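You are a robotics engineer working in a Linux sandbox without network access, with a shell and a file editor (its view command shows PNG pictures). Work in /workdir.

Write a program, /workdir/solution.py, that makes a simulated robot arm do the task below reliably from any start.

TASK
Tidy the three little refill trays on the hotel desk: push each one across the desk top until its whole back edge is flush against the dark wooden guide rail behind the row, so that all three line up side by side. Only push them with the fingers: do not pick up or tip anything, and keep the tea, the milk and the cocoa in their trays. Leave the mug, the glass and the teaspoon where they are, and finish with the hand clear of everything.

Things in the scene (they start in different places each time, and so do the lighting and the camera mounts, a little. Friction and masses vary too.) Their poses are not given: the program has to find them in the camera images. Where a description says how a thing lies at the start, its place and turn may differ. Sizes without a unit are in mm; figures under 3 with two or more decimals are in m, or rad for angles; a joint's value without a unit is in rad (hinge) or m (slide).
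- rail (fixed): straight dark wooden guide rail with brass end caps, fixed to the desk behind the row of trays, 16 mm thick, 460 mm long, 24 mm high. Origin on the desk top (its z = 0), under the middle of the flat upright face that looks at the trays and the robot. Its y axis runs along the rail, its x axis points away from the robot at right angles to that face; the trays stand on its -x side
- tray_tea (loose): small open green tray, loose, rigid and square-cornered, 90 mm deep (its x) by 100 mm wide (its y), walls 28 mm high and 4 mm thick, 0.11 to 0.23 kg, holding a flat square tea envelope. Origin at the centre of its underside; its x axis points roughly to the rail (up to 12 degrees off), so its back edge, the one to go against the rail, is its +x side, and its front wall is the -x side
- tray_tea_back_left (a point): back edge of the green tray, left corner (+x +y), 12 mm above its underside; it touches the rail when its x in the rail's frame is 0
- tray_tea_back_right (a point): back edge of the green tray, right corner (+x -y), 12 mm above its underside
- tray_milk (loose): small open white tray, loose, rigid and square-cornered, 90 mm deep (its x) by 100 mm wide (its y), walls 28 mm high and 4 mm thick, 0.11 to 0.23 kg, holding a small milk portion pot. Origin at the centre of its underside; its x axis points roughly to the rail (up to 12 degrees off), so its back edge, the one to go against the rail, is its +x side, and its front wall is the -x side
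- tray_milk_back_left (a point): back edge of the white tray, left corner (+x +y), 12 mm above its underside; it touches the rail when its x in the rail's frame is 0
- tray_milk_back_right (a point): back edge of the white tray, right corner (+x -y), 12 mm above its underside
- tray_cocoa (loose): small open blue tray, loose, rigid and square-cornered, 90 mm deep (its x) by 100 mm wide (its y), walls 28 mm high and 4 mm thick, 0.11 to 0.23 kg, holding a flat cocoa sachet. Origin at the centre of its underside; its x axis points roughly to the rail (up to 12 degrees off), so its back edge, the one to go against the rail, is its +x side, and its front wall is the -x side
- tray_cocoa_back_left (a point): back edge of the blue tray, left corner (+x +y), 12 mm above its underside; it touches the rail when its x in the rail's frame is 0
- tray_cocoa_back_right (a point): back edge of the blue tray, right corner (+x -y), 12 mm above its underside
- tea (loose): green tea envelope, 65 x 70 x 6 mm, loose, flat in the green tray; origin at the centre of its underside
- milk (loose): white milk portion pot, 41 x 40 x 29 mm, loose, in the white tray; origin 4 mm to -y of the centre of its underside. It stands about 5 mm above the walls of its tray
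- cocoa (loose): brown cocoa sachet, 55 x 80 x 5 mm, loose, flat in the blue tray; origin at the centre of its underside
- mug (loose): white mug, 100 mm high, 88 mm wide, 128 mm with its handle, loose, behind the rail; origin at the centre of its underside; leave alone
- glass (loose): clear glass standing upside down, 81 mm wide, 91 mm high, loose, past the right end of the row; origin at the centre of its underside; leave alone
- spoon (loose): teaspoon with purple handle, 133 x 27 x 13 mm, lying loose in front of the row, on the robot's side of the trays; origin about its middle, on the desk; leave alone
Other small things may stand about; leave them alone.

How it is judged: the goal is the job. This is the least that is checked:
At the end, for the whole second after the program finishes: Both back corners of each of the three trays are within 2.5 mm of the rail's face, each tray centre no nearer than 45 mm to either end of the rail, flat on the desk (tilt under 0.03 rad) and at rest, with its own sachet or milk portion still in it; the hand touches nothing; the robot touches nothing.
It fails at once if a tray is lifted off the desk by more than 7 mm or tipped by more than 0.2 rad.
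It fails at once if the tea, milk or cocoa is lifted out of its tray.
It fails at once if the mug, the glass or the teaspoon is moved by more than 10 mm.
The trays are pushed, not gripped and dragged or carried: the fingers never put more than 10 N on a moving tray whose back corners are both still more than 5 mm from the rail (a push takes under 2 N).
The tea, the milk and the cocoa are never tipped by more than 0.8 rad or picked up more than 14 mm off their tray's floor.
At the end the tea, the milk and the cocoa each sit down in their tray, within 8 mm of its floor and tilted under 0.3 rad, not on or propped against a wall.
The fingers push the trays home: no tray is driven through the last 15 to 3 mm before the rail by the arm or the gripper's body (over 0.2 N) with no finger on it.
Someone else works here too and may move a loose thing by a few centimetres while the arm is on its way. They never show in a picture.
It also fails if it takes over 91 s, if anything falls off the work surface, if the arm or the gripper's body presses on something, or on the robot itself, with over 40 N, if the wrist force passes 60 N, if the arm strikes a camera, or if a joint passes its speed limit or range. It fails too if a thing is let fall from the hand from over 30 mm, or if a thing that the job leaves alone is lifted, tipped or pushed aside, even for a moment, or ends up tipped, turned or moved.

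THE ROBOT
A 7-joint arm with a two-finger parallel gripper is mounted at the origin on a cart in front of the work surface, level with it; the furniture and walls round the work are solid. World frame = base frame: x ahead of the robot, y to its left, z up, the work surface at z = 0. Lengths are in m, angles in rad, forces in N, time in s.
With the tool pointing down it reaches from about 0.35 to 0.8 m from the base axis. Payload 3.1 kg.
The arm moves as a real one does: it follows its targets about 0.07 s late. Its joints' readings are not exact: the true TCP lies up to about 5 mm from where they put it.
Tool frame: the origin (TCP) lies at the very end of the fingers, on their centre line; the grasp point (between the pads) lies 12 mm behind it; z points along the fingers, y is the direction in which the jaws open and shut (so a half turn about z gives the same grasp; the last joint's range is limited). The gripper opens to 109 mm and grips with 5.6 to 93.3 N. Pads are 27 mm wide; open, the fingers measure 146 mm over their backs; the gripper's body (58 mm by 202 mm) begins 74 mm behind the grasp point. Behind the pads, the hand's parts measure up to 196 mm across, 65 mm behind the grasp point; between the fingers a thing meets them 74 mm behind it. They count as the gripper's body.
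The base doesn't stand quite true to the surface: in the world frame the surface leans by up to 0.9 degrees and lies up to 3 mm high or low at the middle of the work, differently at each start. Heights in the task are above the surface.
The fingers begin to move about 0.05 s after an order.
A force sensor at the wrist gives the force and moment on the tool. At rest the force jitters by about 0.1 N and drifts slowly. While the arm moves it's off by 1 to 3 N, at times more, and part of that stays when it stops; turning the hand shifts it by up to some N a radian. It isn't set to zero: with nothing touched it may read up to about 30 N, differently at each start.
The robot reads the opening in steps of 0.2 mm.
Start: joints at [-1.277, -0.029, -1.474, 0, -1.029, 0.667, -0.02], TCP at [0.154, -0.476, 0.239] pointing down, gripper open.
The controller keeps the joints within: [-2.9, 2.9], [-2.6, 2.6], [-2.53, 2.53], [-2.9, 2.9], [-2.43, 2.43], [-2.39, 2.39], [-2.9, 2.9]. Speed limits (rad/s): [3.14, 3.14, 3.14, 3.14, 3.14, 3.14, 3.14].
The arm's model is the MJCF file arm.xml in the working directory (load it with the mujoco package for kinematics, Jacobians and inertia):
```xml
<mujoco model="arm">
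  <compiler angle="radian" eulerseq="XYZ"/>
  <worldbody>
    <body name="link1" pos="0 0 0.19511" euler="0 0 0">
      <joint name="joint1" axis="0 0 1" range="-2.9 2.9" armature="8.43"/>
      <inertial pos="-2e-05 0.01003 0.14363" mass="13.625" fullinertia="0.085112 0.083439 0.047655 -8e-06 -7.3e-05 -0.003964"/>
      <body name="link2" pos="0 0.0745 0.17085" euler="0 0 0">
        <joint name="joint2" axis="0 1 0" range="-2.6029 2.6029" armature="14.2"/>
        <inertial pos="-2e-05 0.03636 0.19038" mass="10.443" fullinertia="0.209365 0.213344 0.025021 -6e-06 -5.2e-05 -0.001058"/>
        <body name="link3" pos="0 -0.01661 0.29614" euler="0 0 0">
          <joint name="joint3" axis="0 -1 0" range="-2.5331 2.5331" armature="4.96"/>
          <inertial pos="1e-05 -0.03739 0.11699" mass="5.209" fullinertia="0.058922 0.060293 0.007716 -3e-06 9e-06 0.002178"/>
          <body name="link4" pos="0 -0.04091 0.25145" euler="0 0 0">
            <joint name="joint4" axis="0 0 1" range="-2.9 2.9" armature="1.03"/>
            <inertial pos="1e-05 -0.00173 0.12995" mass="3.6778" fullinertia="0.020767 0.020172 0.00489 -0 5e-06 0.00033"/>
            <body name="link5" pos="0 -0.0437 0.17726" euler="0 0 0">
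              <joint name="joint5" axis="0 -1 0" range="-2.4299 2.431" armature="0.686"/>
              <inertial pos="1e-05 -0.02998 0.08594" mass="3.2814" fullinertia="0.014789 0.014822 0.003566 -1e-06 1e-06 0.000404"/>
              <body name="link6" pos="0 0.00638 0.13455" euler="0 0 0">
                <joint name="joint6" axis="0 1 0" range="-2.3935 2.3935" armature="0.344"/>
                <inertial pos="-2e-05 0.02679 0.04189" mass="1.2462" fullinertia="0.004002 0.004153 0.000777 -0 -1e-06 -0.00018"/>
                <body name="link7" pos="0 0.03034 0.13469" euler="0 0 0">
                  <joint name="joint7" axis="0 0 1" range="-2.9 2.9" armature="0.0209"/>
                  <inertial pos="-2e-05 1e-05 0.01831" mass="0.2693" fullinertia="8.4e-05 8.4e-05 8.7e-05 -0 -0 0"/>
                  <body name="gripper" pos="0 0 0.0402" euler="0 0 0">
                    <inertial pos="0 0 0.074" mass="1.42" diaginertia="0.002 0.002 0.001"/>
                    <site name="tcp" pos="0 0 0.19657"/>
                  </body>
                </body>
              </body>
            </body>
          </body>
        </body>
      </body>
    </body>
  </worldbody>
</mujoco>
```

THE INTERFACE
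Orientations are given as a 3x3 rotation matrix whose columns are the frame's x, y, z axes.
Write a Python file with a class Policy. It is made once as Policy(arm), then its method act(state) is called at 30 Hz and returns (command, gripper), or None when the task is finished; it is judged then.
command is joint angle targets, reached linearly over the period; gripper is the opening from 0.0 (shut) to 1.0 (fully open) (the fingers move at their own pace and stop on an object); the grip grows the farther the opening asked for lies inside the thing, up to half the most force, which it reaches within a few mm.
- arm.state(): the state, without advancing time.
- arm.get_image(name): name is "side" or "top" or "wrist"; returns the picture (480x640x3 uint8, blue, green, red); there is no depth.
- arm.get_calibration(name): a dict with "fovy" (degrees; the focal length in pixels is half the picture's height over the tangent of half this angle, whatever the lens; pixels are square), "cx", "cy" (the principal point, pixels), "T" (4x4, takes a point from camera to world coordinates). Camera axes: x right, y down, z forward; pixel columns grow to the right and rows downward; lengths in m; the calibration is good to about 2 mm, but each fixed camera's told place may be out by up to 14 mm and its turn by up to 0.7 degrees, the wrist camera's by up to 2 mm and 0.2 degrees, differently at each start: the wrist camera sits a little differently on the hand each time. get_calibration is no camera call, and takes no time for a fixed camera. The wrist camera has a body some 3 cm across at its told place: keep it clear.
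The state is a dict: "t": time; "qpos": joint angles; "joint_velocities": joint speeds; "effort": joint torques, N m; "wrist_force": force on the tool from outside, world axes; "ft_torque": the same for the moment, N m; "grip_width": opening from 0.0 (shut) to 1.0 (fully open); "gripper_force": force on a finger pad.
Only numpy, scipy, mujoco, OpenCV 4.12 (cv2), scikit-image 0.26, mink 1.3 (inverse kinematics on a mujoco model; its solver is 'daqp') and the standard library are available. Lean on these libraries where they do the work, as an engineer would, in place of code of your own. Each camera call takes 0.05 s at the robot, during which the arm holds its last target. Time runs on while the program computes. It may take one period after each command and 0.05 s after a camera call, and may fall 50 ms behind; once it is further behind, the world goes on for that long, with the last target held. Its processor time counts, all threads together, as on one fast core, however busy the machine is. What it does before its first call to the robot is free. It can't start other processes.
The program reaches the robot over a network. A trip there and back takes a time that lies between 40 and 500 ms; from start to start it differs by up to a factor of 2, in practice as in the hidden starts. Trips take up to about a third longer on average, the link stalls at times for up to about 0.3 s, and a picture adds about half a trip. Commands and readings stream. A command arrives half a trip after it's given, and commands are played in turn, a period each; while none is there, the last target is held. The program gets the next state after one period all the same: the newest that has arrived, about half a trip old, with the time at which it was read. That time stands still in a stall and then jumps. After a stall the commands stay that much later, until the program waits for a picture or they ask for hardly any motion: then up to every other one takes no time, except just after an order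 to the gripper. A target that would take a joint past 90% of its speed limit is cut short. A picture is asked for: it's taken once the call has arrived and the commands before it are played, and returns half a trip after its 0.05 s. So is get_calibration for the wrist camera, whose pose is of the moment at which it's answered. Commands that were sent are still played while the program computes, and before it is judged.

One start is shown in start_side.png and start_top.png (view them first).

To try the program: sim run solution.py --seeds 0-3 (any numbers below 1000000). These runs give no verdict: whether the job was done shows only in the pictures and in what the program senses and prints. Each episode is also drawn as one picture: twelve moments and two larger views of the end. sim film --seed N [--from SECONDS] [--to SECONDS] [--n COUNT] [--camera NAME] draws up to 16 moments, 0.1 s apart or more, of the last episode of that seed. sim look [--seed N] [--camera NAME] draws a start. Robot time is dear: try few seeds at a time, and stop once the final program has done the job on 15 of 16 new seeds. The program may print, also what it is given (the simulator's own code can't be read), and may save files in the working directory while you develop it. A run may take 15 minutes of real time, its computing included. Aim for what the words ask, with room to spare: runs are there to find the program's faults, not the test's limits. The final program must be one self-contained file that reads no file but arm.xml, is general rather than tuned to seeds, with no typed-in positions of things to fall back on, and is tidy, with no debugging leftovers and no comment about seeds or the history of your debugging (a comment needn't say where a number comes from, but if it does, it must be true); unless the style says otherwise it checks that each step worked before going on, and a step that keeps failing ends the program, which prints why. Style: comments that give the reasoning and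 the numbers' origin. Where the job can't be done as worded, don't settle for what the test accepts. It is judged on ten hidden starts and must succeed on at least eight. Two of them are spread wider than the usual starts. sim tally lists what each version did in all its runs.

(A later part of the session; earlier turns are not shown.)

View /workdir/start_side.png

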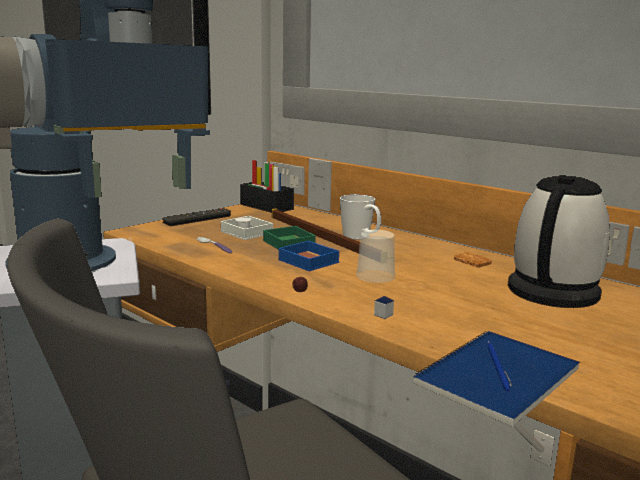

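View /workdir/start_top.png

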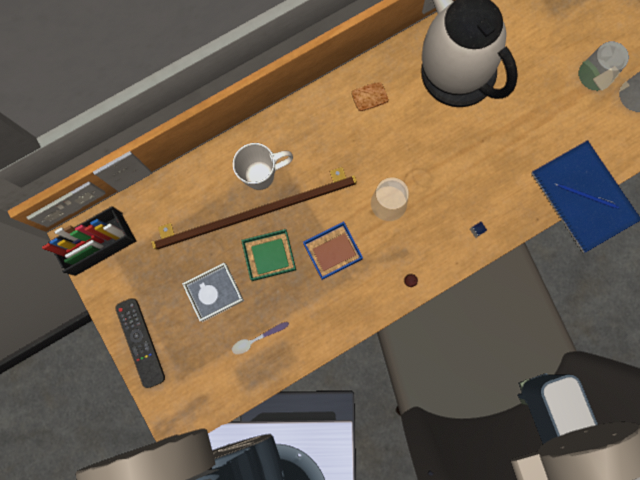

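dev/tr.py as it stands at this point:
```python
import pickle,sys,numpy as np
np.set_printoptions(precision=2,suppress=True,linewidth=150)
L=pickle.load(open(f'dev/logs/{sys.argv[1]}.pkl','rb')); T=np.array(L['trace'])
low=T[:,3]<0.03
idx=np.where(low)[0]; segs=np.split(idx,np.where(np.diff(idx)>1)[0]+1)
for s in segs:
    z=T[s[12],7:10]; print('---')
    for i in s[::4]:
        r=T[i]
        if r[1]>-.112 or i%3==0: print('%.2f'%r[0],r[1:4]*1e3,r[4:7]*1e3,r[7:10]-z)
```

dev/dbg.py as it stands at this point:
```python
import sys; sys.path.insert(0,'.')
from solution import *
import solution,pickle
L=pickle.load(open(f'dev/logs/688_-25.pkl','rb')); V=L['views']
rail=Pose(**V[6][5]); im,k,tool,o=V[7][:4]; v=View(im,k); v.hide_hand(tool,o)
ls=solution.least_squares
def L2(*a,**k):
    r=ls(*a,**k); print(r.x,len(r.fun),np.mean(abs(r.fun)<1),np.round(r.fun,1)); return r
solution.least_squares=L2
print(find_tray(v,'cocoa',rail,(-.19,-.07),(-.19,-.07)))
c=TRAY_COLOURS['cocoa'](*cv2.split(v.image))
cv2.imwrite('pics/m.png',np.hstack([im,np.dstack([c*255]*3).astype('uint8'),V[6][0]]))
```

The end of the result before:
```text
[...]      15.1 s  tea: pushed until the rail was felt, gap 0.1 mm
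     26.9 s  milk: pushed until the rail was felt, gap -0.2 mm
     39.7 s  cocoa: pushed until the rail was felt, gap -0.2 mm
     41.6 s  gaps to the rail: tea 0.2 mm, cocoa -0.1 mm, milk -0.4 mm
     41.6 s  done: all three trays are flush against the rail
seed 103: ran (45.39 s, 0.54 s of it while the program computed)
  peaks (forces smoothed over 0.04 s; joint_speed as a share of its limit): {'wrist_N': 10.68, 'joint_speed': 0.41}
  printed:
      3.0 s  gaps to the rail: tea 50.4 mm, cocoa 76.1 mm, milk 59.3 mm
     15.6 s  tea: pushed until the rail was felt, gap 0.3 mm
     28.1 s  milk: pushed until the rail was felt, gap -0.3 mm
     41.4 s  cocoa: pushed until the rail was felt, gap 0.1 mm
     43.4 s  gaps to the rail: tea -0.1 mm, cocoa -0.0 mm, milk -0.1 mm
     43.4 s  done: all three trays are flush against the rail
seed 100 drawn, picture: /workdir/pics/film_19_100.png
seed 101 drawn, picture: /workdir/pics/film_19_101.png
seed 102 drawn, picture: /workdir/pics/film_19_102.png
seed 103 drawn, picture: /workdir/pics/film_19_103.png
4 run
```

```bash
cd /workdir; sim run solution.py --seeds 104-107 | grep -v "pushed until"; sim film --seed 100 --n 2 --camera side; python -c "
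import cv2,glob,os
f=max(glob.glob('pics/*'),key=os.path.getmtime);print(f,cv2.imread(f).shape)"
```

View /workdir/pics/film_19_100.png

```text
seed 104: ran (45.49 s, 0.64 s of it while the program computed)
  peaks (forces smoothed over 0.04 s; joint_speed as a share of its limit): {'wrist_N': 10.48, 'joint_speed': 0.41}
  printed:
      2.9 s  gaps to the rail: tea 58.7 mm, cocoa 70.9 mm, milk 52.1 mm
     43.6 s  gaps to the rail: tea 0.2 mm, cocoa -0.1 mm, milk -0.2 mm
     43.6 s  done: all three trays are flush against the rail
seed 105: ran (46.28 s, 0.74 s of it while the program computed)
  peaks (forces smoothed over 0.04 s; joint_speed as a share of its limit): {'wrist_N': 10.96, 'joint_speed': 0.42}
  printed:
      2.9 s  gaps to the rail: tea 80.9 mm, cocoa 59.3 mm, milk 73.8 mm
     44.4 s  gaps to the rail: tea -0.0 mm, cocoa -0.2 mm, milk -0.5 mm
     44.4 s  done: all three trays are flush against the rail
seed 106: ran (44.32 s, 0.63 s of it while the program computed)
  peaks (forces smoothed over 0.04 s; joint_speed as a share of its limit): {'wrist_N': 11.22, 'joint_speed': 0.41}
  printed:
      2.9 s  gaps to the rail: tea 80.2 mm, cocoa 51.1 mm, milk 50.1 mm
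     42.4 s  gaps to the rail: tea 0.7 mm, cocoa 0.1 mm, milk 0.1 mm
     42.4 s  done: all three trays are flush against the rail
seed 107: ran (47.38 s, 0.59 s of it while the program computed)
  peaks (forces smoothed over 0.04 s; joint_speed as a share of its limit): {'wrist_N': 10.35, 'joint_speed': 0.41}
  printed:
      2.6 s  gaps to the rail: tea 75.6 mm, cocoa 98.1 mm, milk 85.9 mm
     45.4 s  gaps to the rail: tea -0.2 mm, cocoa -0.3 mm, milk -0.4 mm
     45.4 s  done: all three trays are flush against the rail
seed 104 drawn, picture: /workdir/pics/film_23_104.png
seed 105 drawn, picture: /workdir/pics/film_23_105.png
seed 106 drawn, picture: /workdir/pics/film_23_106.png
seed 107 drawn, picture: /workdir/pics/film_23_107.png
4 run
picture: /workdir/pics/part_0_100.png
pics/part_0_100.png (450, 1200, 3)
```

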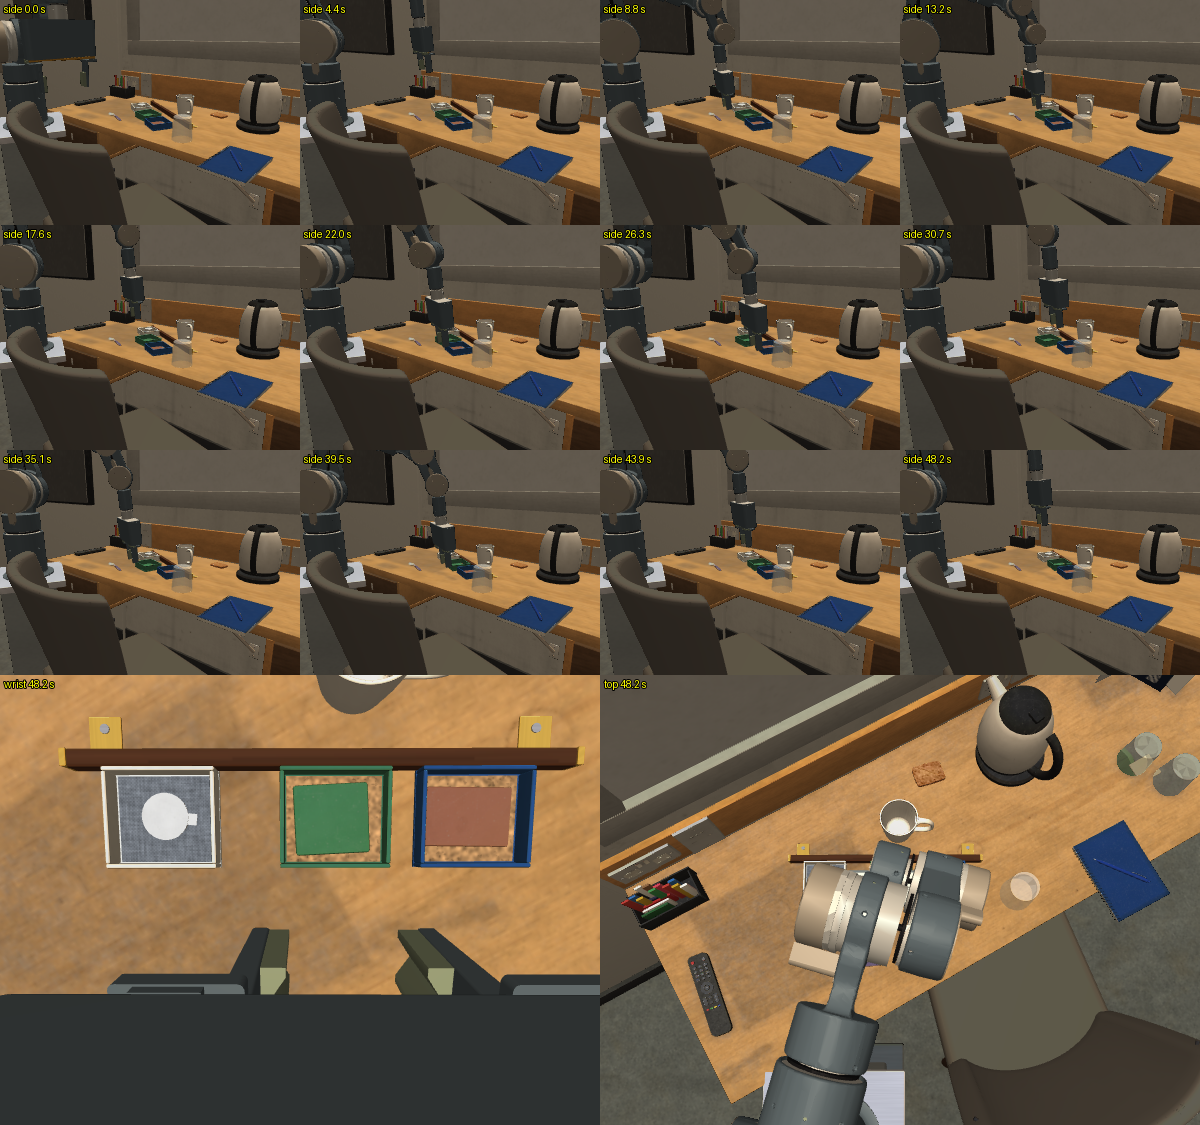

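```bash
cd /workdir; sim run solution.py --seeds 108-111 | grep -v "pushed until\|drawn"; sim run solution.py --seeds 112-115 | grep -v "pushed until\|drawn"
```

```bash
cd /workdir; cat > dev/diff.py <<'E'
import subprocess,cv2,glob,numpy as np
A=[];B=[]
for s in range(100,116):
    f=subprocess.run(f'sim film --seed {s} --n 2 --camera side',shell=True,capture_output=True,text=True).stdout.split()[-1]
    im=cv2.imread(f); a,b=im[:,:600],im[:,600:]
    d=cv2.absdiff(a,b).max(2)>14; o=b.copy(); o[d]=o[d]//2+np.array([127,0,127],np.uint8)
    A.append(cv2.putText(cv2.resize(o[150:330,130:430],(480,288),interpolation=cv2.INTER_CUBIC),str(s),(5,280),0,.7,(255,255,255),2))
    B.append(cv2.putText(cv2.resize(cv2.imread(glob.glob(f'pics/film_*_{s}.png')[0])[690:900,:600],(480,168)),str(s),(5,160),0,.6,(255,255,255),2))
g=lambda T:np.vstack([np.hstack(T[i:i+4]) for i in range(0,16,4)])
cv2.imwrite('pics/m.png',g(A)); cv2.imwrite('pics/m2.png',g(B))
E
python dev/diff.py
```

View /workdir/pics/m.png

View /workdir/pics/m2.png

```text
seed 108: ran (50.29 s, 0.57 s of it while the program computed)
  peaks (forces smoothed over 0.04 s; joint_speed as a share of its limit): {'wrist_N': 19.02, 'joint_speed': 0.43}
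  printed:
      2.8 s  gaps to the rail: tea 86.7 mm, cocoa 76.4 mm, milk 68.9 mm
     48.2 s  gaps to the rail: tea 0.6 mm, cocoa 0.5 mm, milk 0.3 mm
     48.2 s  done: all three trays are flush against the rail
seed 109: ran (44.4 s, 0.65 s of it while the program computed)
  peaks (forces smoothed over 0.04 s; joint_speed as a share of its limit): {'wrist_N': 10.3, 'joint_speed': 0.42}
  printed:
      2.6 s  gaps to the rail: tea 60.1 mm, cocoa 62.8 mm, milk 61.9 mm
     42.5 s  gaps to the rail: tea 0.3 mm, cocoa 0.1 mm, milk -0.1 mm
     42.5 s  done: all three trays are flush against the rail
seed 110: ran (52.51 s, 0.66 s of it while the program computed)
  peaks (forces smoothed over 0.04 s; joint_speed as a share of its limit): {'wrist_N': 11.77, 'joint_speed': 0.42}
  printed:
      3.3 s  gaps to the rail: tea 89.7 mm, cocoa 81.2 mm, milk 91.2 mm
     50.5 s  gaps to the rail: tea 0.3 mm, cocoa 0.1 mm, milk -0.1 mm
     50.5 s  done: all three trays are flush against the rail
seed 111: ran (47.18 s, 0.58 s of it while the program computed)
  peaks (forces smoothed over 0.04 s; joint_speed as a share of its limit): {'wrist_N': 10.27, 'joint_speed': 0.42}
  printed:
      2.8 s  gaps to the rail: tea 95.9 mm, cocoa 60.8 mm, milk 81.5 mm
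     45.3 s  gaps to the rail: tea 0.3 mm, cocoa 0.2 mm, milk 0.0 mm
     45.3 s  done: all three trays are flush against the rail
4 run
seed 112: ran (49.2 s, 0.55 s of it while the program computed)
  peaks (forces smoothed over 0.04 s; joint_speed as a share of its limit): {'wrist_N': 10.56, 'joint_speed': 0.41}
  printed:
      3.5 s  gaps to the rail: tea 79.4 mm, cocoa 86.4 mm, milk 47.7 mm
     47.2 s  gaps to the rail: tea -0.0 mm, cocoa 0.2 mm, milk -0.4 mm
     47.2 s  done: all three trays are flush against the rail
seed 113: ran (49.02 s, 0.66 s of it while the program computed)
  peaks (forces smoothed over 0.04 s; joint_speed as a share of its limit): {'wrist_N': 11.71, 'joint_speed': 0.42}
  printed:
      3.1 s  gaps to the rail: tea 82.3 mm, cocoa 92.2 mm, milk 68.2 mm
     47.0 s  gaps to the rail: tea 0.2 mm, cocoa -0.1 mm, milk -0.0 mm
     47.0 s  done: all three trays are flush against the rail
seed 114: ran (46.08 s, 0.56 s of it while the program computed)
  peaks (forces smoothed over 0.04 s; joint_speed as a share of its limit): {'wrist_N': 10.1, 'joint_speed': 0.42}
  printed:
      2.7 s  gaps to the rail: tea 45.3 mm, cocoa 72.6 mm, milk 69.5 mm
     44.1 s  gaps to the rail: tea 0.1 mm, cocoa 0.0 mm, milk -0.2 mm
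     44.1 s  done: all three trays are flush against the rail
seed 115: ran (47.63 s, 0.53 s of it while the program computed)
  peaks (forces smoothed over 0.04 s; joint_speed as a share of its limit): {'wrist_N': 10.81, 'joint_speed': 0.41}
  printed:
      2.8 s  gaps to the rail: tea 68.8 mm, cocoa 93.2 mm, milk 84.7 mm
     45.6 s  gaps to the rail: tea -0.1 mm, cocoa -0.2 mm, milk -0.2 mm
     45.6 s  done: all three trays are flush against the rail
4 run
```

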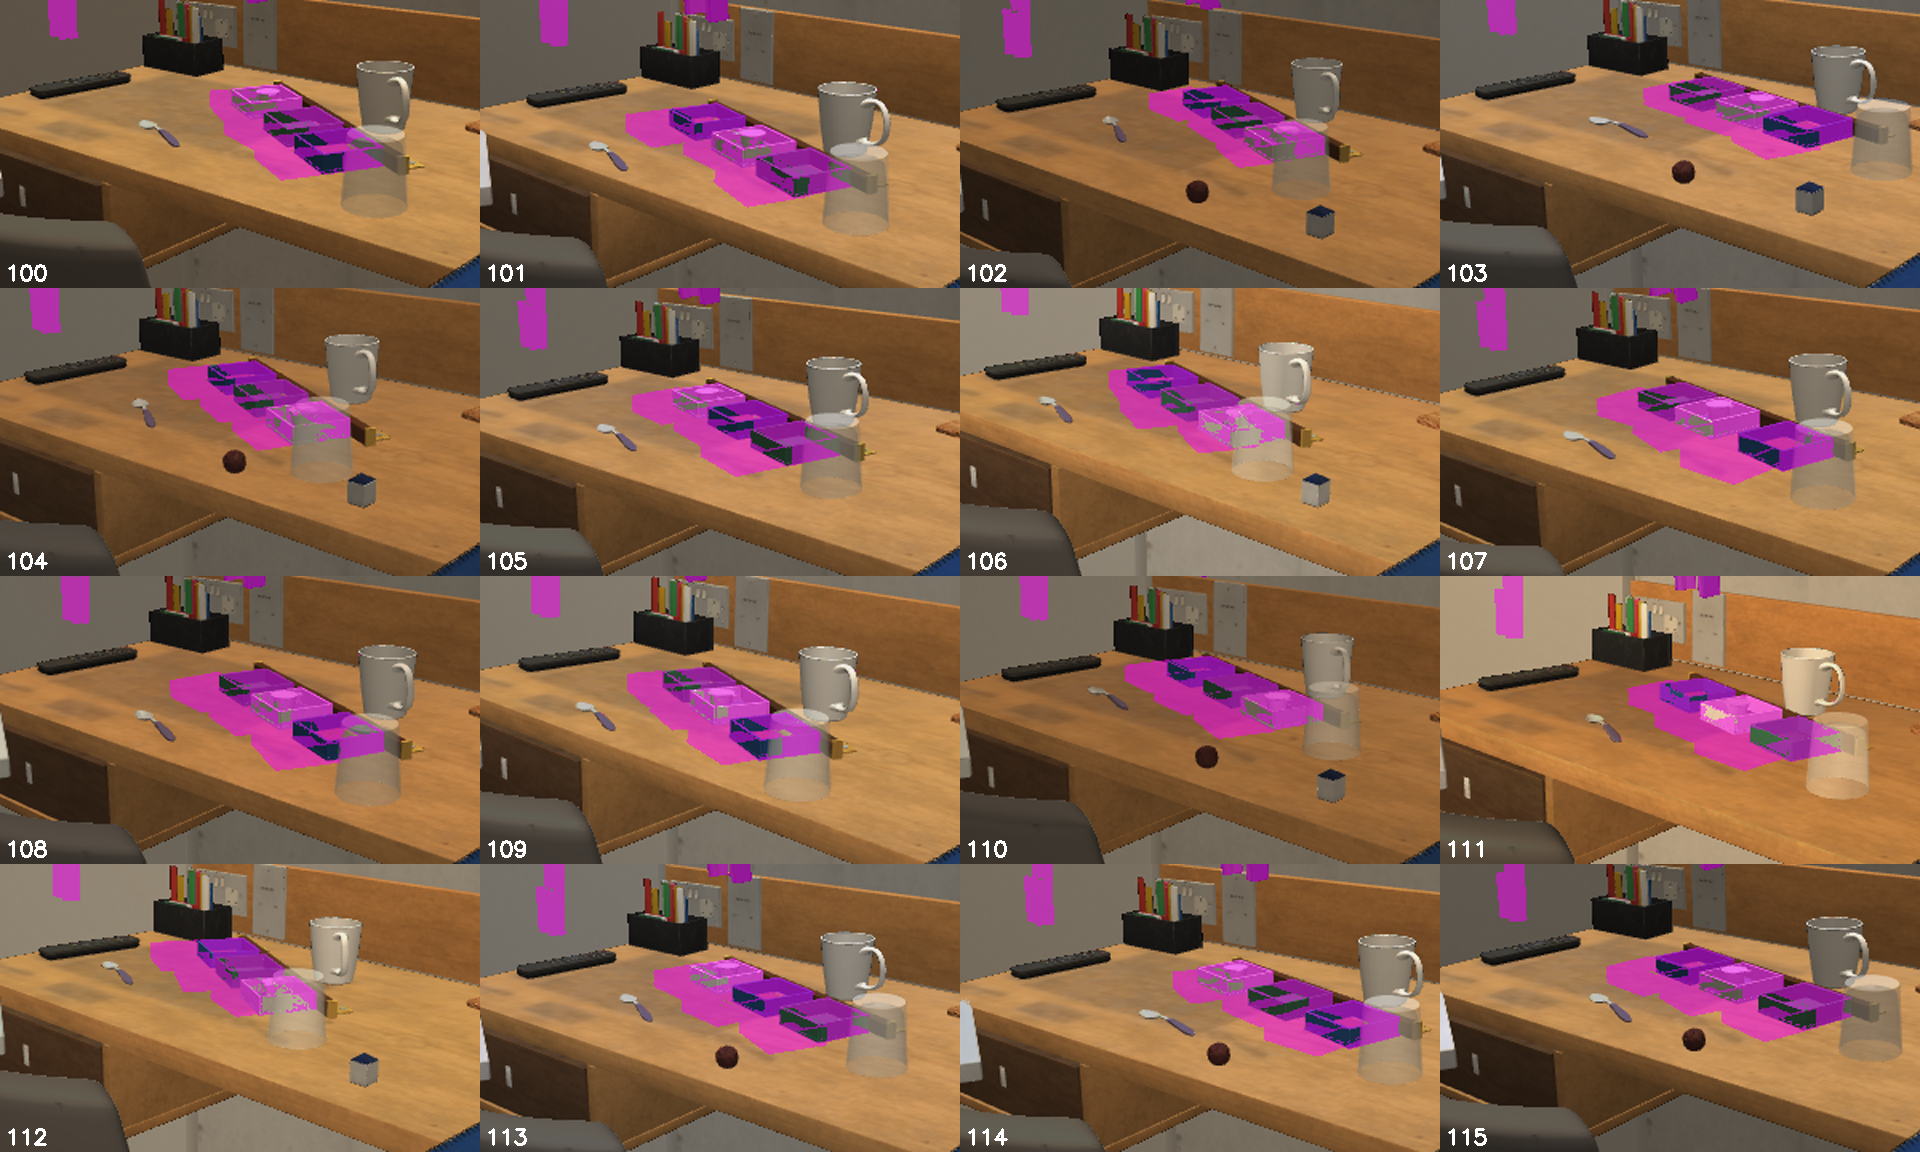

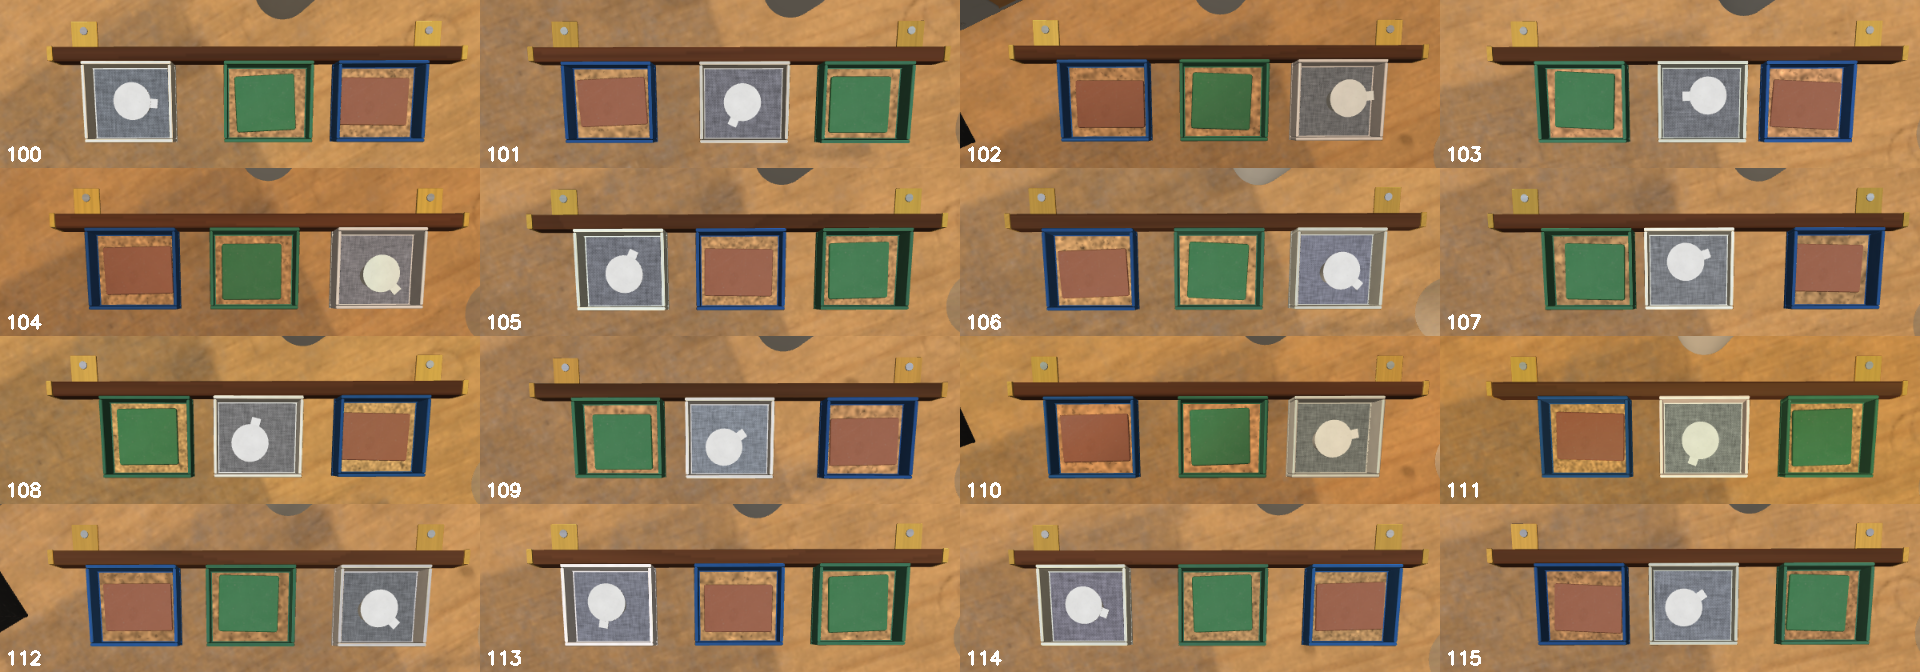

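```bash
cd /workdir; python dev/mk.py; sim run dev/traced.py --seeds 108 | tee /tmp/o | grep -v "   see"; python dev/tr.py $(grep -o "log [0-9_-]*" /tmp/o | cut -d' ' -f2) | awk '{print}' | cut -c1-100; python - <<'E'
import cv2,glob,numpy as np
for s in (102,104,110,100):
    im=cv2.imread(glob.glob(f'pics/film_*_{s}.png')[0])[760:872,:600].astype(float)
    r=im[:,420:535] if s!=100 else im[:,100:220]
    b=r[98:110].reshape(-1,3); b=b[b[:,0]>=np.percentile(b[:,0],85)]; c=np.median(b,0); print(s,c,c[2]/c[0])
E
```

```text
seed 108: ran (50.33 s, 0.59 s of it while the program computed)
  peaks (forces smoothed over 0.04 s; joint_speed as a share of its limit): {'wrist_N': 19.02, 'joint_speed': 0.43}
  printed:
      2.8 s  gaps to the rail: tea 86.7 mm, cocoa 76.4 mm, milk 68.9 mm
          row True [ 0.6097 -0.1064  0.119 ] {'tea': [-123.1, 132.5, 0.0, 9.2], 'cocoa': [-114.8, -147.2, -2.8, -7.1], 'milk': [-112.6, 1.1, 1.6, 1.5]}
          plan [-112.4    2.    -0.6    1.4] shift 0.0 obs 558 [  50.  -179.9    0.9 -170.8    0.9]
     17.1 s  milk: pushed until the rail was felt, gap 0.5 mm
          plan [-111.8 -146.5   -2.    -7.2] shift 0.0 obs 0 [  50.  -183.3 -140.8 -169.9 -140.8]
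     31.4 s  cocoa: pushed until the rail was felt, gap 0.3 mm
          plan [-124.8  133.2   -0.6    9.1] shift 0.0 obs 91 [  50.  -197.7  126.1 -182.7  126.1]
     46.2 s  tea: pushed until the rail was felt, gap 0.6 mm
     48.3 s  gaps to the rail: tea 0.6 mm, cocoa 0.5 mm, milk 0.3 mm
          row True [ 0.6104 -0.1063  0.1221] {'tea': [-45.5, 126.4, 1.0, -0.1], 'cocoa': [-45.4, -140.7, -1.1, -0.2], 'milk': [-45.1, 0.7, 2.5, -0.2]}
     48.3 s  done: all three trays are flush against the rail
    log 610_-106 final y {'tea': 126, 'cocoa': -141, 'milk': 1}
seed 108 drawn, picture: /workdir/pics/film_32_108.png
1 run
---
7.88 [-179.86    0.89   22.2 ] [-178.58    0.08   44.29] [-1.04 -0.98  0.84]
8.22 [-179.86    0.89   18.01] [-180.53    0.64   24.92] [-0.64  0.07  0.22]
9.46 [-179.02    0.88   18.31] [-179.89    0.95   18.16] [-1.5  -0.33 -0.15]
9.84 [-172.86    0.88   18.28] [-179.42    0.89   18.26] [-1.28 -0.31 -0.25]
10.25 [-159.86    0.89   18.23] [-174.      1.11   18.23] [-1.46 -0.35 -0.32]
10.62 [-142.65    0.89   18.15] [-162.91    1.12   18.09] [-1.48  0.    0.64]
11.04 [-125.84    0.89   18.08] [-145.45    0.98   18.01] [-2.61 -0.25 -0.13]
11.46 [-113.88    0.89   18.03] [-127.62    0.96   17.92] [-1.86 -0.04  0.78]
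11.59 [-111.44    0.89   18.02] [-122.72    0.95   17.92] [-1.68 -0.78  0.79]
11.72 [-109.8     0.89   18.02] [-118.47    0.94   17.91] [-1.38  0.3   0.7 ]
11.85 [-108.86    0.89   18.01] [-115.14    0.94   17.92] [-1.84 -0.51  0.51]
12.00 [-108.48    0.89   18.01] [-112.09    0.92   17.93] [-1.71 -0.7   0.79]
12.08 [-108.42    0.89   18.01] [-110.84    0.92   17.94] [-2.03 -0.52  0.51]
12.25 [-108.42    0.89   18.01] [-109.21    0.91   17.97] [-1.7  -0.34  0.56]
12.39 [-108.42    0.89   18.01] [-108.63    0.91   17.97] [-1.72 -0.03  0.58]
12.52 [-108.01    0.89   18.01] [-108.42    0.89   17.99] [-1.93 -0.18  0.46]
12.66 [-107.48    0.89   18.01] [-108.42    0.89   17.99] [-1.83 -0.38  0.45]
12.77 [-106.95    0.89   18.01] [-108.42    0.89   17.99] [-1.77 -0.04  0.5 ]
12.86 [-106.68    0.89   18.01] [-108.33    0.88   18.01] [-2.35 -0.15  0.06]
13.05 [-106.28    0.89   18.01] [-107.42    0.9    18.01] [-2.08 -0.74 -0.11]
13.20 [-105.75    0.89   18.01] [-107.08    0.9    18.  ] [-1.64 -0.43  0.13]
13.32 [-105.21    0.89   18.01] [-106.8    0.9   18. ] [-1.77 -0.43  0.54]
13.46 [-104.68    0.89   18.01] [-106.26    0.88   18.01] [-1.98 -0.4   0.73]
13.57 [-104.15    0.89   18.01] [-105.75    0.88   18.01] [-2.26  0.02  0.83]
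13.72 [-103.61    0.89   18.01] [-105.12    0.89   18.01] [-2.1   0.04  0.48]
13.82 [-103.21    0.89   18.01] [-104.72    0.9    18.01] [-2.21 -0.21  0.5 ]
13.97 [-102.68    0.89   18.01] [-104.15    0.92   18.  ] [-2.1  -0.55  0.75]
14.12 [-102.15    0.89   18.01] [-103.55    0.91   17.99] [-2.12 -0.5   0.73]
14.26 [-101.61    0.89   18.01] [-103.15    0.87   17.98] [-2.31 -0.72  0.82]
14.38 [-101.08    0.89   18.01] [-102.78    0.89   18.  ] [-2.08 -0.81  0.6 ]
14.52 [-100.55    0.89   18.01] [-102.2     0.9    17.99] [-2.1  -1.11  1.03]
14.61 [-100.15    0.89   18.01] [-101.85    0.91   18.  ] [-2.4  -0.83  0.7 ]
14.78 [-99.61   0.89  18.01] [-101.78    0.9    17.95] [-3.77 -1.42  2.28]
14.93 [-99.08   0.89  18.01] [-101.7     0.89   17.92] [-5.74 -1.54  3.91]
15.05 [-102.87    0.9    17.97] [-101.64    0.9    17.9 ] [-7.99 -1.86  5.64]
15.19 [-106.67    0.9    17.93] [-101.6     0.91   17.85] [-8.78 -1.99  6.77]
15.32 [-106.67    0.9    20.43] [-101.6     0.93   17.83] [-9.51 -2.19  7.26]
---
21.87 [-183.32 -140.84   18.68] [-183.54 -140.89   40.23] [-1.21 -0.03 -0.8 ]
23.01 [-183.31 -140.84   18.06] [-183.33 -140.9    17.97] [-0.12  0.03 -1.03]
23.43 [-181.36 -140.84   18.06] [-183.34 -140.89   17.95] [-0.04 -0.02 -0.58]
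23.84 [-173.31 -140.84   18.06] [-181.27 -141.36   18.1 ] [ 0.21 -0.61 -0.56]
24.18 [-158.99 -140.84   18.05] [-174.53 -140.61   18.02] [-0.26 -1.1  -0.58]
24.61 [-141.4  -140.84   18.03] [-159.78 -140.72   17.93] [-1.4  -0.17  0.09]
25.01 [-124.94 -140.84   18.02] [-143.33 -140.63   17.83] [-1.06 -0.37 -0.14]
25.43 [-113.54 -140.84   18.01] [-125.71 -140.74   17.86] [-1.03  0.08  0.47]
25.51 [-111.25 -140.84   18.01] [-122.76 -140.75   17.87] [-1.58  0.02  0.31]
25.68 [-109.71 -140.84   18.01] [-117.4  -140.77   17.89] [-0.92  0.09 -0.08]
25.84 [-108.84 -140.84   18.01] [-113.65 -140.78   17.91] [-0.57  0.19 -0.2 ]
25.98 [-108.49 -140.84   18.01] [-111.23 -140.79   17.93] [-0.9  -0.19 -0.16]
26.09 [-108.43 -140.84   18.01] [-109.94 -140.8    17.95] [-0.94  0.44 -0.07]
26.23 [-108.43 -140.84   18.01] [-108.95 -140.81   17.96] [-1.03  0.11 -0.03]
26.36 [-108.43 -140.84   18.01] [-108.55 -140.83   17.98] [-0.91  0.27 -0.31]
26.51 [-108.03 -140.84   18.01] [-108.43 -140.85   17.99] [-0.81  0.08 -0.65]
26.60 [-107.5  -140.84   18.01] [-108.42 -140.85   17.99] [-0.95  0.37 -0.73]
26.78 [-106.96 -140.84   18.01] [-108.43 -140.85   17.99] [-0.73  0.27 -0.71]
26.90 [-106.43 -140.84   18.01] [-107.99 -140.94   18.05] [-0.71  0.22 -1.08]
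27.04 [-105.9  -140.84   18.01] [-107.33 -140.93   18.03] [-1.1  -0.09 -0.81]
27.17 [-105.36 -140.84   18.01] [-106.82 -141.01   18.03] [-0.92 -0.1  -0.29]
27.30 [-104.83 -140.84   18.01] [-106.37 -140.97   18.04] [-0.79 -0.19 -0.12]
27.41 [-104.3  -140.84   18.01] [-106.   -140.91   18.04] [-0.43 -0.02 -0.31]
27.57 [-103.76 -140.84   18.01] [-105.45 -140.83   18.03] [-0.65 -0.08  0.04]
27.72 [-103.23 -140.84   18.01] [-104.94 -140.75   18.02] [-0.87 -0.03 -0.03]
27.82 [-102.7  -140.84   18.01] [-104.58 -140.69   17.98] [-0.89 -0.25 -0.13]
27.95 [-102.17 -140.84   18.01] [-104.09 -140.65   17.95] [-0.86 -0.24 -0.13]
28.08 [-101.63 -140.84   18.01] [-103.46 -140.7    17.96] [-0.71 -0.28 -0.38]
28.23 [-101.23 -140.84   18.01] [-102.88 -140.74   17.96] [-0.63 -0.5  -0.61]
28.38 [-100.7  -140.84   18.01] [-102.25 -140.79   17.97] [-0.83 -0.46 -0.34]
28.45 [-100.3  -140.83   18.01] [-101.94 -140.81   17.98] [-0.89 -0.57 -0.27]
28.61 [ -99.9  -140.83   18.01] [-101.29 -140.83   17.99] [-0.77 -0.02 -0.41]
28.77 [ -99.37 -140.83   18.01] [-100.66 -140.84   17.99] [-0.69 -0.37 -0.17]
28.84 [ -98.97 -140.83   18.01] [-100.44 -140.84   18.  ] [-0.53 -0.42 -0.27]
29.03 [ -98.43 -140.83   18.01] [-100.2  -140.84   17.99] [-1.72 -0.38  0.43]
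29.17 [ -97.9  -140.83   18.01] [-100.12 -140.84   17.97] [-3.08 -0.8   1.6 ]
29.30 [ -97.62 -140.83   18.02] [-100.04 -140.85   17.95] [-5.44 -1.48  3.17]
29.42 [-102.97 -140.84   17.98] [-100.   -140.84   17.94] [-6.95 -2.01  4.59]
29.57 [-105.04 -140.84   18.02] [ -99.96 -140.84   17.94] [-7.82 -2.36  5.74]
29.72 [-105.04 -140.84   22.55] [ -99.96 -140.86   17.92] [-6.54 -2.37  6.04]
---
36.81 [-197.61  126.06   29.31] [-196.95  125.98   46.78] [-0.27 -0.24 -0.29]
37.19 [-197.62  126.06   18.01] [-197.37  125.97   35.7 ] [0. 0. 0.]
38.39 [-197.47  126.06   18.74] [-197.63  126.09   18.65] [-0.2   0.09 -0.12]
38.79 [-194.73  126.06   18.72] [-197.61  126.1    18.65] [-0.47  0.16 -0.15]
39.20 [-186.6   126.06   18.65] [-194.41  125.75   18.71] [-0.14 -0.18 -0.11]
39.58 [-173.05  126.06   18.54] [-186.7   126.33   18.53] [-0.86 -0.28  0.15]
39.98 [-155.99  126.06   18.4 ] [-173.73  126.22   18.5 ] [-0.32  0.42  0.21]
40.37 [-138.39  126.06   18.26] [-157.71  126.08   18.27] [-1.14 -0.19  0.33]
40.78 [-123.39  126.06   18.13] [-139.32  126.09   18.1 ] [-0.31  0.34  0.67]
41.19 [-113.34  126.06   18.05] [-123.85  126.08   18.  ] [-0.35  0.21  0.68]
41.33 [-111.29  126.06   18.03] [-119.81  126.08   17.98] [-1.21 -0.14  0.92]
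41.46 [-109.85  126.06   18.02] [-116.39  126.08   17.97] [-0.96  0.02  0.19]
41.58 [-108.97  126.06   18.01] [-113.93  126.08   17.96] [-0.97  0.13  0.56]
41.72 [-108.55  126.06   18.01] [-111.62  126.07   17.96] [-0.51 -0.09  0.26]
41.83 [-108.42  126.06   18.01] [-110.33  126.07   17.97] [-0.53 -0.01  0.29]
41.98 [-108.42  126.06   18.01] [-109.17  126.07   17.98] [-0.44  0.14  0.08]
42.06 [-108.42  126.06   18.01] [-108.79  126.07   17.99] [-0.38  0.56  0.17]
42.19 [-108.27  126.06   18.01] [-108.46  126.06   18.  ] [-0.32  0.2   0.13]
42.38 [-107.74  126.06   18.01] [-108.43  126.06   18.01] [-0.32  0.07  0.27]
42.52 [-107.21  126.06   18.01] [-108.42  126.06   18.01] [-0.57  0.14  0.03]
42.65 [-106.67  126.06   18.01] [-108.34  126.06   18.02] [-0.58  0.13  0.2 ]
42.77 [-106.14  126.06   18.01] [-107.82  126.06   18.01] [-0.87  0.19 -0.1 ]
42.88 [-105.61  126.06   18.01] [-107.28  126.09   18.  ] [-1.04  0.3   0.2 ]
43.04 [-105.07  126.06   18.01] [-106.84  126.11   17.99] [-0.94  0.12  0.4 ]
43.14 [-104.54  126.06   18.01] [-106.38  126.11   18.  ] [-0.59  0.26  0.46]
43.31 [-104.01  126.06   18.01] [-105.74  126.05   18.  ] [-1.03  0.39  0.45]
43.46 [-103.47  126.06   18.01] [-105.13  126.02   18.  ] [-0.84  0.21  0.69]
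43.58 [-102.94  126.06   18.01] [-104.63  126.03   18.  ] [-0.69  0.05  0.83]
43.70 [-102.41  126.06   18.01] [-104.16  126.04   18.  ] [-0.65  0.22  0.54]
43.83 [-101.87  126.06   18.01] [-103.92  126.05   17.96] [-1.44 -0.13  1.5 ]
44.00 [-101.47  126.06   18.01] [-103.83  126.05   17.88] [-2.82 -0.77  2.77]
44.11 [-100.94  126.06   18.01] [-103.78  126.05   17.84] [-3.99 -1.23  4.36]
44.23 [-104.84  126.06   17.93] [-103.74  126.06   17.78] [-6.04 -1.12  5.75]
44.36 [-108.75  126.05   17.84] [-103.7   126.06   17.69] [-6.79 -1.36  6.8 ]
44.52 [-108.74  126.06   20.35] [-103.69  126.06   17.66] [-7.91 -1.18  7.59]
102 [168. 189. 211.] 1.255952380952381
104 [186. 206. 226.] 1.2150537634408602
110 [169. 198. 207.] 1.2248520710059172
100 [224. 229. 228.] 1.0178571428571428
```

```bash
cd /workdir; python - <<'E'
import pickle,numpy as np
np.set_printoptions(precision=2,suppress=True,linewidth=150)
T=np.array(pickle.load(open('dev/logs/610_-106.pkl','rb'))['trace'])
z=np.median(T[:,7:10],0); F=np.linalg.norm(T[:,7:10]-z,axis=1); i=F.argmax(); print(F.max())
for j in range(i-5,i+8): print('%.2f'%T[j,0],T[j,1:4]*1e3,T[j,4:7]*1e3,T[j,7:10]-z)
print([(round(T[j,0],2),round(F[j],1),round(T[j,6]*1e3)) for j in np.where(F>4.5)[0]])
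d=np.diff(T[:,0]); print('jumps',[(round(T[j,0],2),round(d[j],2)) for j in np.where(d>.15)[0]])
q=T[:,10:]; a=np.abs(np.diff(q,2,axis=0)).max(1)*900; print('acc',[(round(T[j,0],2),round(a[j],1)) for j in np.argsort(-a)[:5]])
E
```

```text
11.092563359176898
15.12 [-105.89    0.9    17.94] [-101.64    0.92   17.87] [-6.37 -1.66  6.01]
15.16 [-106.55    0.9    17.93] [-101.62    0.92   17.85] [-6.88 -1.71  6.78]
15.19 [-106.67    0.9    17.93] [-101.6     0.91   17.85] [-7.02 -1.65  6.61]
15.22 [-106.67    0.9    17.98] [-101.6     0.92   17.84] [-7.23 -2.06  7.35]
15.26 [-106.67    0.9    18.29] [-101.59    0.92   17.84] [-7.74 -1.89  7.66]
15.29 [-106.67    0.9    19.06] [-101.59    0.92   17.85] [-7.72 -1.84  7.75]
15.32 [-106.67    0.9    20.43] [-101.6     0.93   17.83] [-7.75 -1.85  7.1 ]
15.36 [-106.66    0.9    22.52] [-101.6     0.93   17.81] [-7.17 -1.95  6.95]
15.39 [-106.66    0.9    25.35] [-101.61    0.93   17.79] [-6.34 -1.9   6.5 ]
15.42 [-106.67    0.9    28.96] [-101.64    0.94   17.77] [-4.46 -1.74  4.28]
15.45 [-106.67    0.9    33.29] [-101.72    0.91   17.75] [-0.69 -0.77  1.75]
15.50 [-106.67    0.9    38.31] [-102.69    0.75   17.75] [ 1.98 -0.58 -0.12]
15.53 [-106.67    0.9    43.91] [-104.32    0.81   17.86] [-0.14 -0.33 -0.29]
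[(np.float64(14.89), np.float64(4.9), 18), (np.float64(14.92), np.float64(5.6), 18), (np.float64(14.95), np.float64(5.9), 18), (np.float64(14.98), np.float64(6.8), 18), (np.float64(15.02), np.float64(8.0), 18), (np.float64(15.05), np.float64(8.4), 18), (np.float64(15.08), np.float64(8.7), 18), (np.float64(15.12), np.float64(8.9), 18), (np.float64(15.16), np.float64(9.8), 18), (np.float64(15.19), np.float64(9.8), 18), (np.float64(15.22), np.float64(10.5), 18), (np.float64(15.26), np.float64(11.1), 18), (np.float64(15.29), np.float64(11.1), 18), (np.float64(15.32), np.float64(10.7), 18), (np.float64(15.36), np.float64(10.2), 18), (np.float64(15.39), np.float64(9.3), 18), (np.float64(15.42), np.float64(6.4), 18), (np.float64(18.52), np.float64(4.8), 115), (np.float64(29.23), np.float64(4.8), 18), (np.float64(29.27), np.float64(5.3), 18), (np.float64(29.3), np.float64(6.3), 18), (np.float64(29.32), np.float64(6.6), 18), (np.float64(29.35), np.float64(7.3), 18), (np.float64(29.38), np.float64(7.9), 18), (np.float64(29.42), np.float64(8.4), 18), (np.float64(29.45), np.float64(8.9), 18), (np.float64(29.51), np.float64(9.0), 18), (np.float64(29.54), np.float64(9.8), 18), (np.float64(29.58), np.float64(9.9), 18), (np.float64(29.61), np.float64(10.3), 18), (np.float64(29.64), np.float64(10.6), 18), (np.float64(29.68), np.float64(10.1), 18), (np.float64(29.72), np.float64(9.2), 18), (np.float64(29.74), np.float64(5.6), 18), (np.float64(32.83), np.float64(5.4), 117), (np.float64(32.89), np.float64(5.1), 117), (np.float64(44.06), np.float64(4.9), 18), (np.float64(44.08), np.float64(5.1), 18), (np.float64(44.11), np.float64(5.6), 18), (np.float64(44.14), np.float64(6.1), 18), (np.float64(44.18), np.float64(7.1), 18), (np.float64(44.19), np.float64(7.4), 18), (np.float64(44.22), np.float64(7.9), 18), (np.float64(44.26), np.float64(8.5), 18), (np.float64(44.31), np.float64(8.6), 18), (np.float64(44.34), np.float64(9.1), 18), (np.float64(44.36), np.float64(9.2), 18), (np.float64(44.39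), np.float64(9.5), 18), (np.float64(44.42), np.float64(9.8), 18), (np.float64(44.49), np.float64(10.5), 18), (np.float64(44.52), np.float64(10.5), 18), (np.float64(44.55), np.float64(10.6), 18), (np.float64(44.58), np.float64(8.5), 18)]
jumps [(np.float64(2.08), np.float64(0.9)), (np.float64(4.71), np.float64(0.82)), (np.float64(6.49), np.float64(0.79)), (np.float64(8.35), np.float64(0.85)), (np.float64(16.32), np.float64(0.77)), (np.float64(18.63), np.float64(0.74)), (np.float64(20.31), np.float64(0.86)), (np.float64(22.29), np.float64(0.72)), (np.float64(30.64), np.float64(0.77)), (np.float64(33.77), np.float64(0.74)), (np.float64(35.55), np.float64(0.82)), (np.float64(36.58), np.float64(0.17)), (np.float64(37.43), np.float64(0.81)), (np.float64(45.52), np.float64(0.74)), (np.float64(47.62), np.float64(0.87))]
acc [(np.float64(44.26), np.float64(1.7)), (np.float64(44.14), np.float64(1.7)), (np.float64(6.05), np.float64(1.7)), (np.float64(6.08), np.float64(1.6)), (np.float64(6.02), np.float64(1.6))]
```

```bash
cd /workdir; f=$(sim film --seed 108 --from 0.9 --to 2.4 --n 16 --camera side | awk '{print $NF}'); cp $f pics/m.png; f=$(sim film --seed 108 --from 0.9 --to 2.4 --n 16 --camera top | awk '{print $NF}'); cp $f pics/m2.png; python -c "
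import cv2,numpy as np
im=cv2.imread('pics/m2.png');h,w=im.shape[0]//4,im.shape[1]//4
F=[im[i//4*h+25:(i//4+1)*h,i%4*w:(i%4+1)*w].astype(int) for i in range(16)]
print([(round(.9+.1*i,1),int((abs(F[i+1]-F[i]).max(2)>25).sum())) for i in range(15)])"; md5sum solution.py; sim tally
```

View /workdir/pics/m.png

```text
[(0.9, 374), (1.0, 1103), (1.1, 1749), (1.2, 3093), (1.3, 5606), (1.4, 7036), (1.5, 4507), (1.6, 8943), (1.7, 9895), (1.8, 9575), (1.9, 8685), (2.0, 6838), (2.1, 3965), (2.2, 884), (2.3, 807)]
a6251353e1a5aebabb84de7fe8b42269  solution.py
version 1, dev/probe.py: 1 runs, on seeds 0; peak wrist force 4 N, highest fall 0 mm, largest shift of a thing to be left alone 0 mm
version 2, dev/probe2.py: 1 runs, on seeds 0; peak wrist force 4 N, highest fall 0 mm, largest shift of a thing to be left alone 0 mm
version 3, dev/traced.py: 1 runs, on seeds 0; peak wrist force 10 N, highest fall 0 mm, largest shift of a thing to be left alone 0 mm
version 4, dev/traced.py: 2 runs, on seeds 11,29; peak wrist force 11 N, highest fall 0 mm, largest shift of a thing to be left alone 0 mm
version 5, dev/traced.py: 1 runs, on seeds 9; peak wrist force 12 N, highest fall 0 mm, largest shift of a thing to be left alone 0 mm
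version 6, dev/traced.py: 4 runs, on seeds 16-17,20,33; peak wrist force 11 N, highest fall 0 mm, largest shift of a thing to be left alone 0 mm
version 7, dev/traced.py: 4 runs, on seeds 33,40-42; peak wrist force 12 N, highest fall 0 mm, largest shift of a thing to be left alone 0 mm
version 8, dev/traced.py: 1 runs, on seeds 9; peak wrist force 12 N, highest fall 0 mm, largest shift of a thing to be left alone 0 mm
version 9, solution.py as it stands: 16 runs, on seeds 100-115; peak wrist force 19 N, highest fall 0 mm, largest shift of a thing to be left alone 0 mm
version 10, dev/traced.py: 1 runs, on seeds 108; peak wrist force 19 N, highest fall 0 mm, largest shift of a thing to be left alone 0 mm
```

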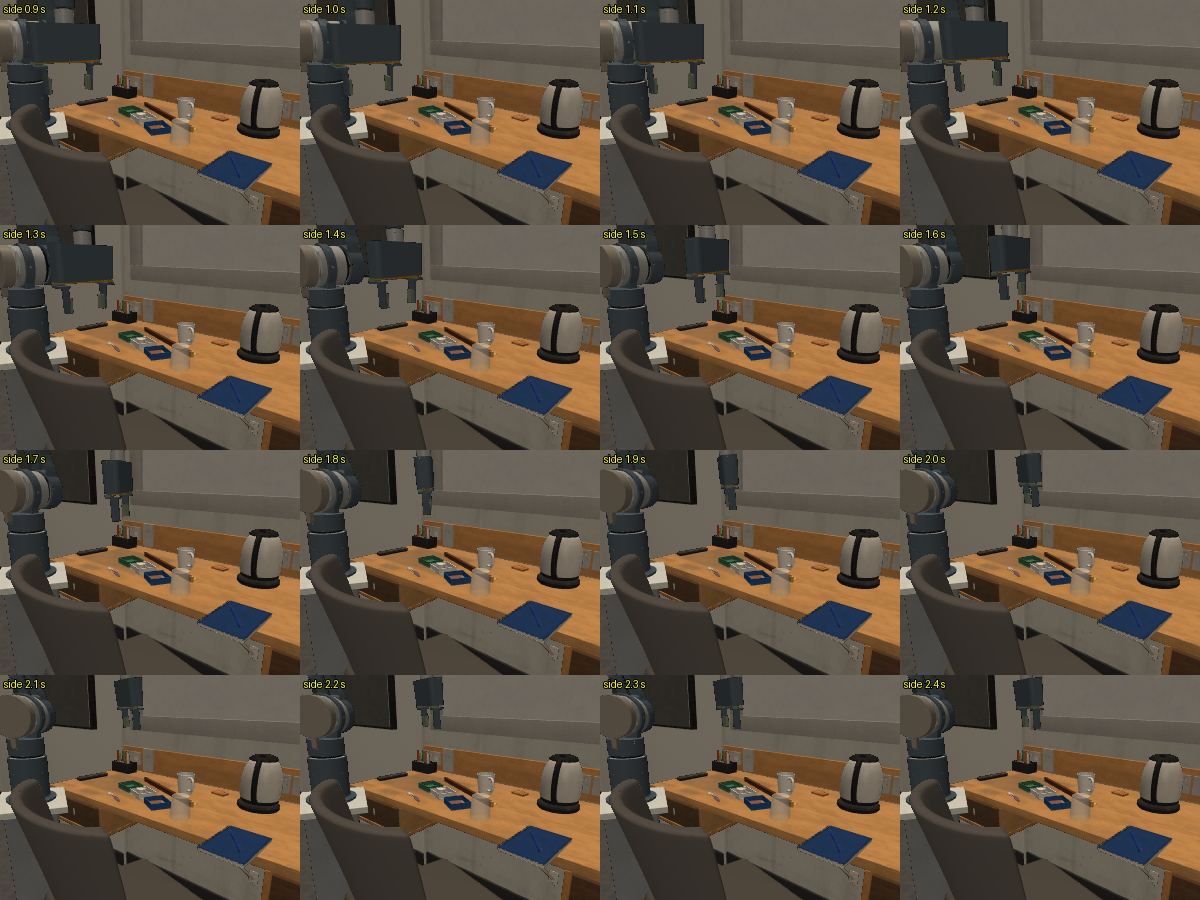

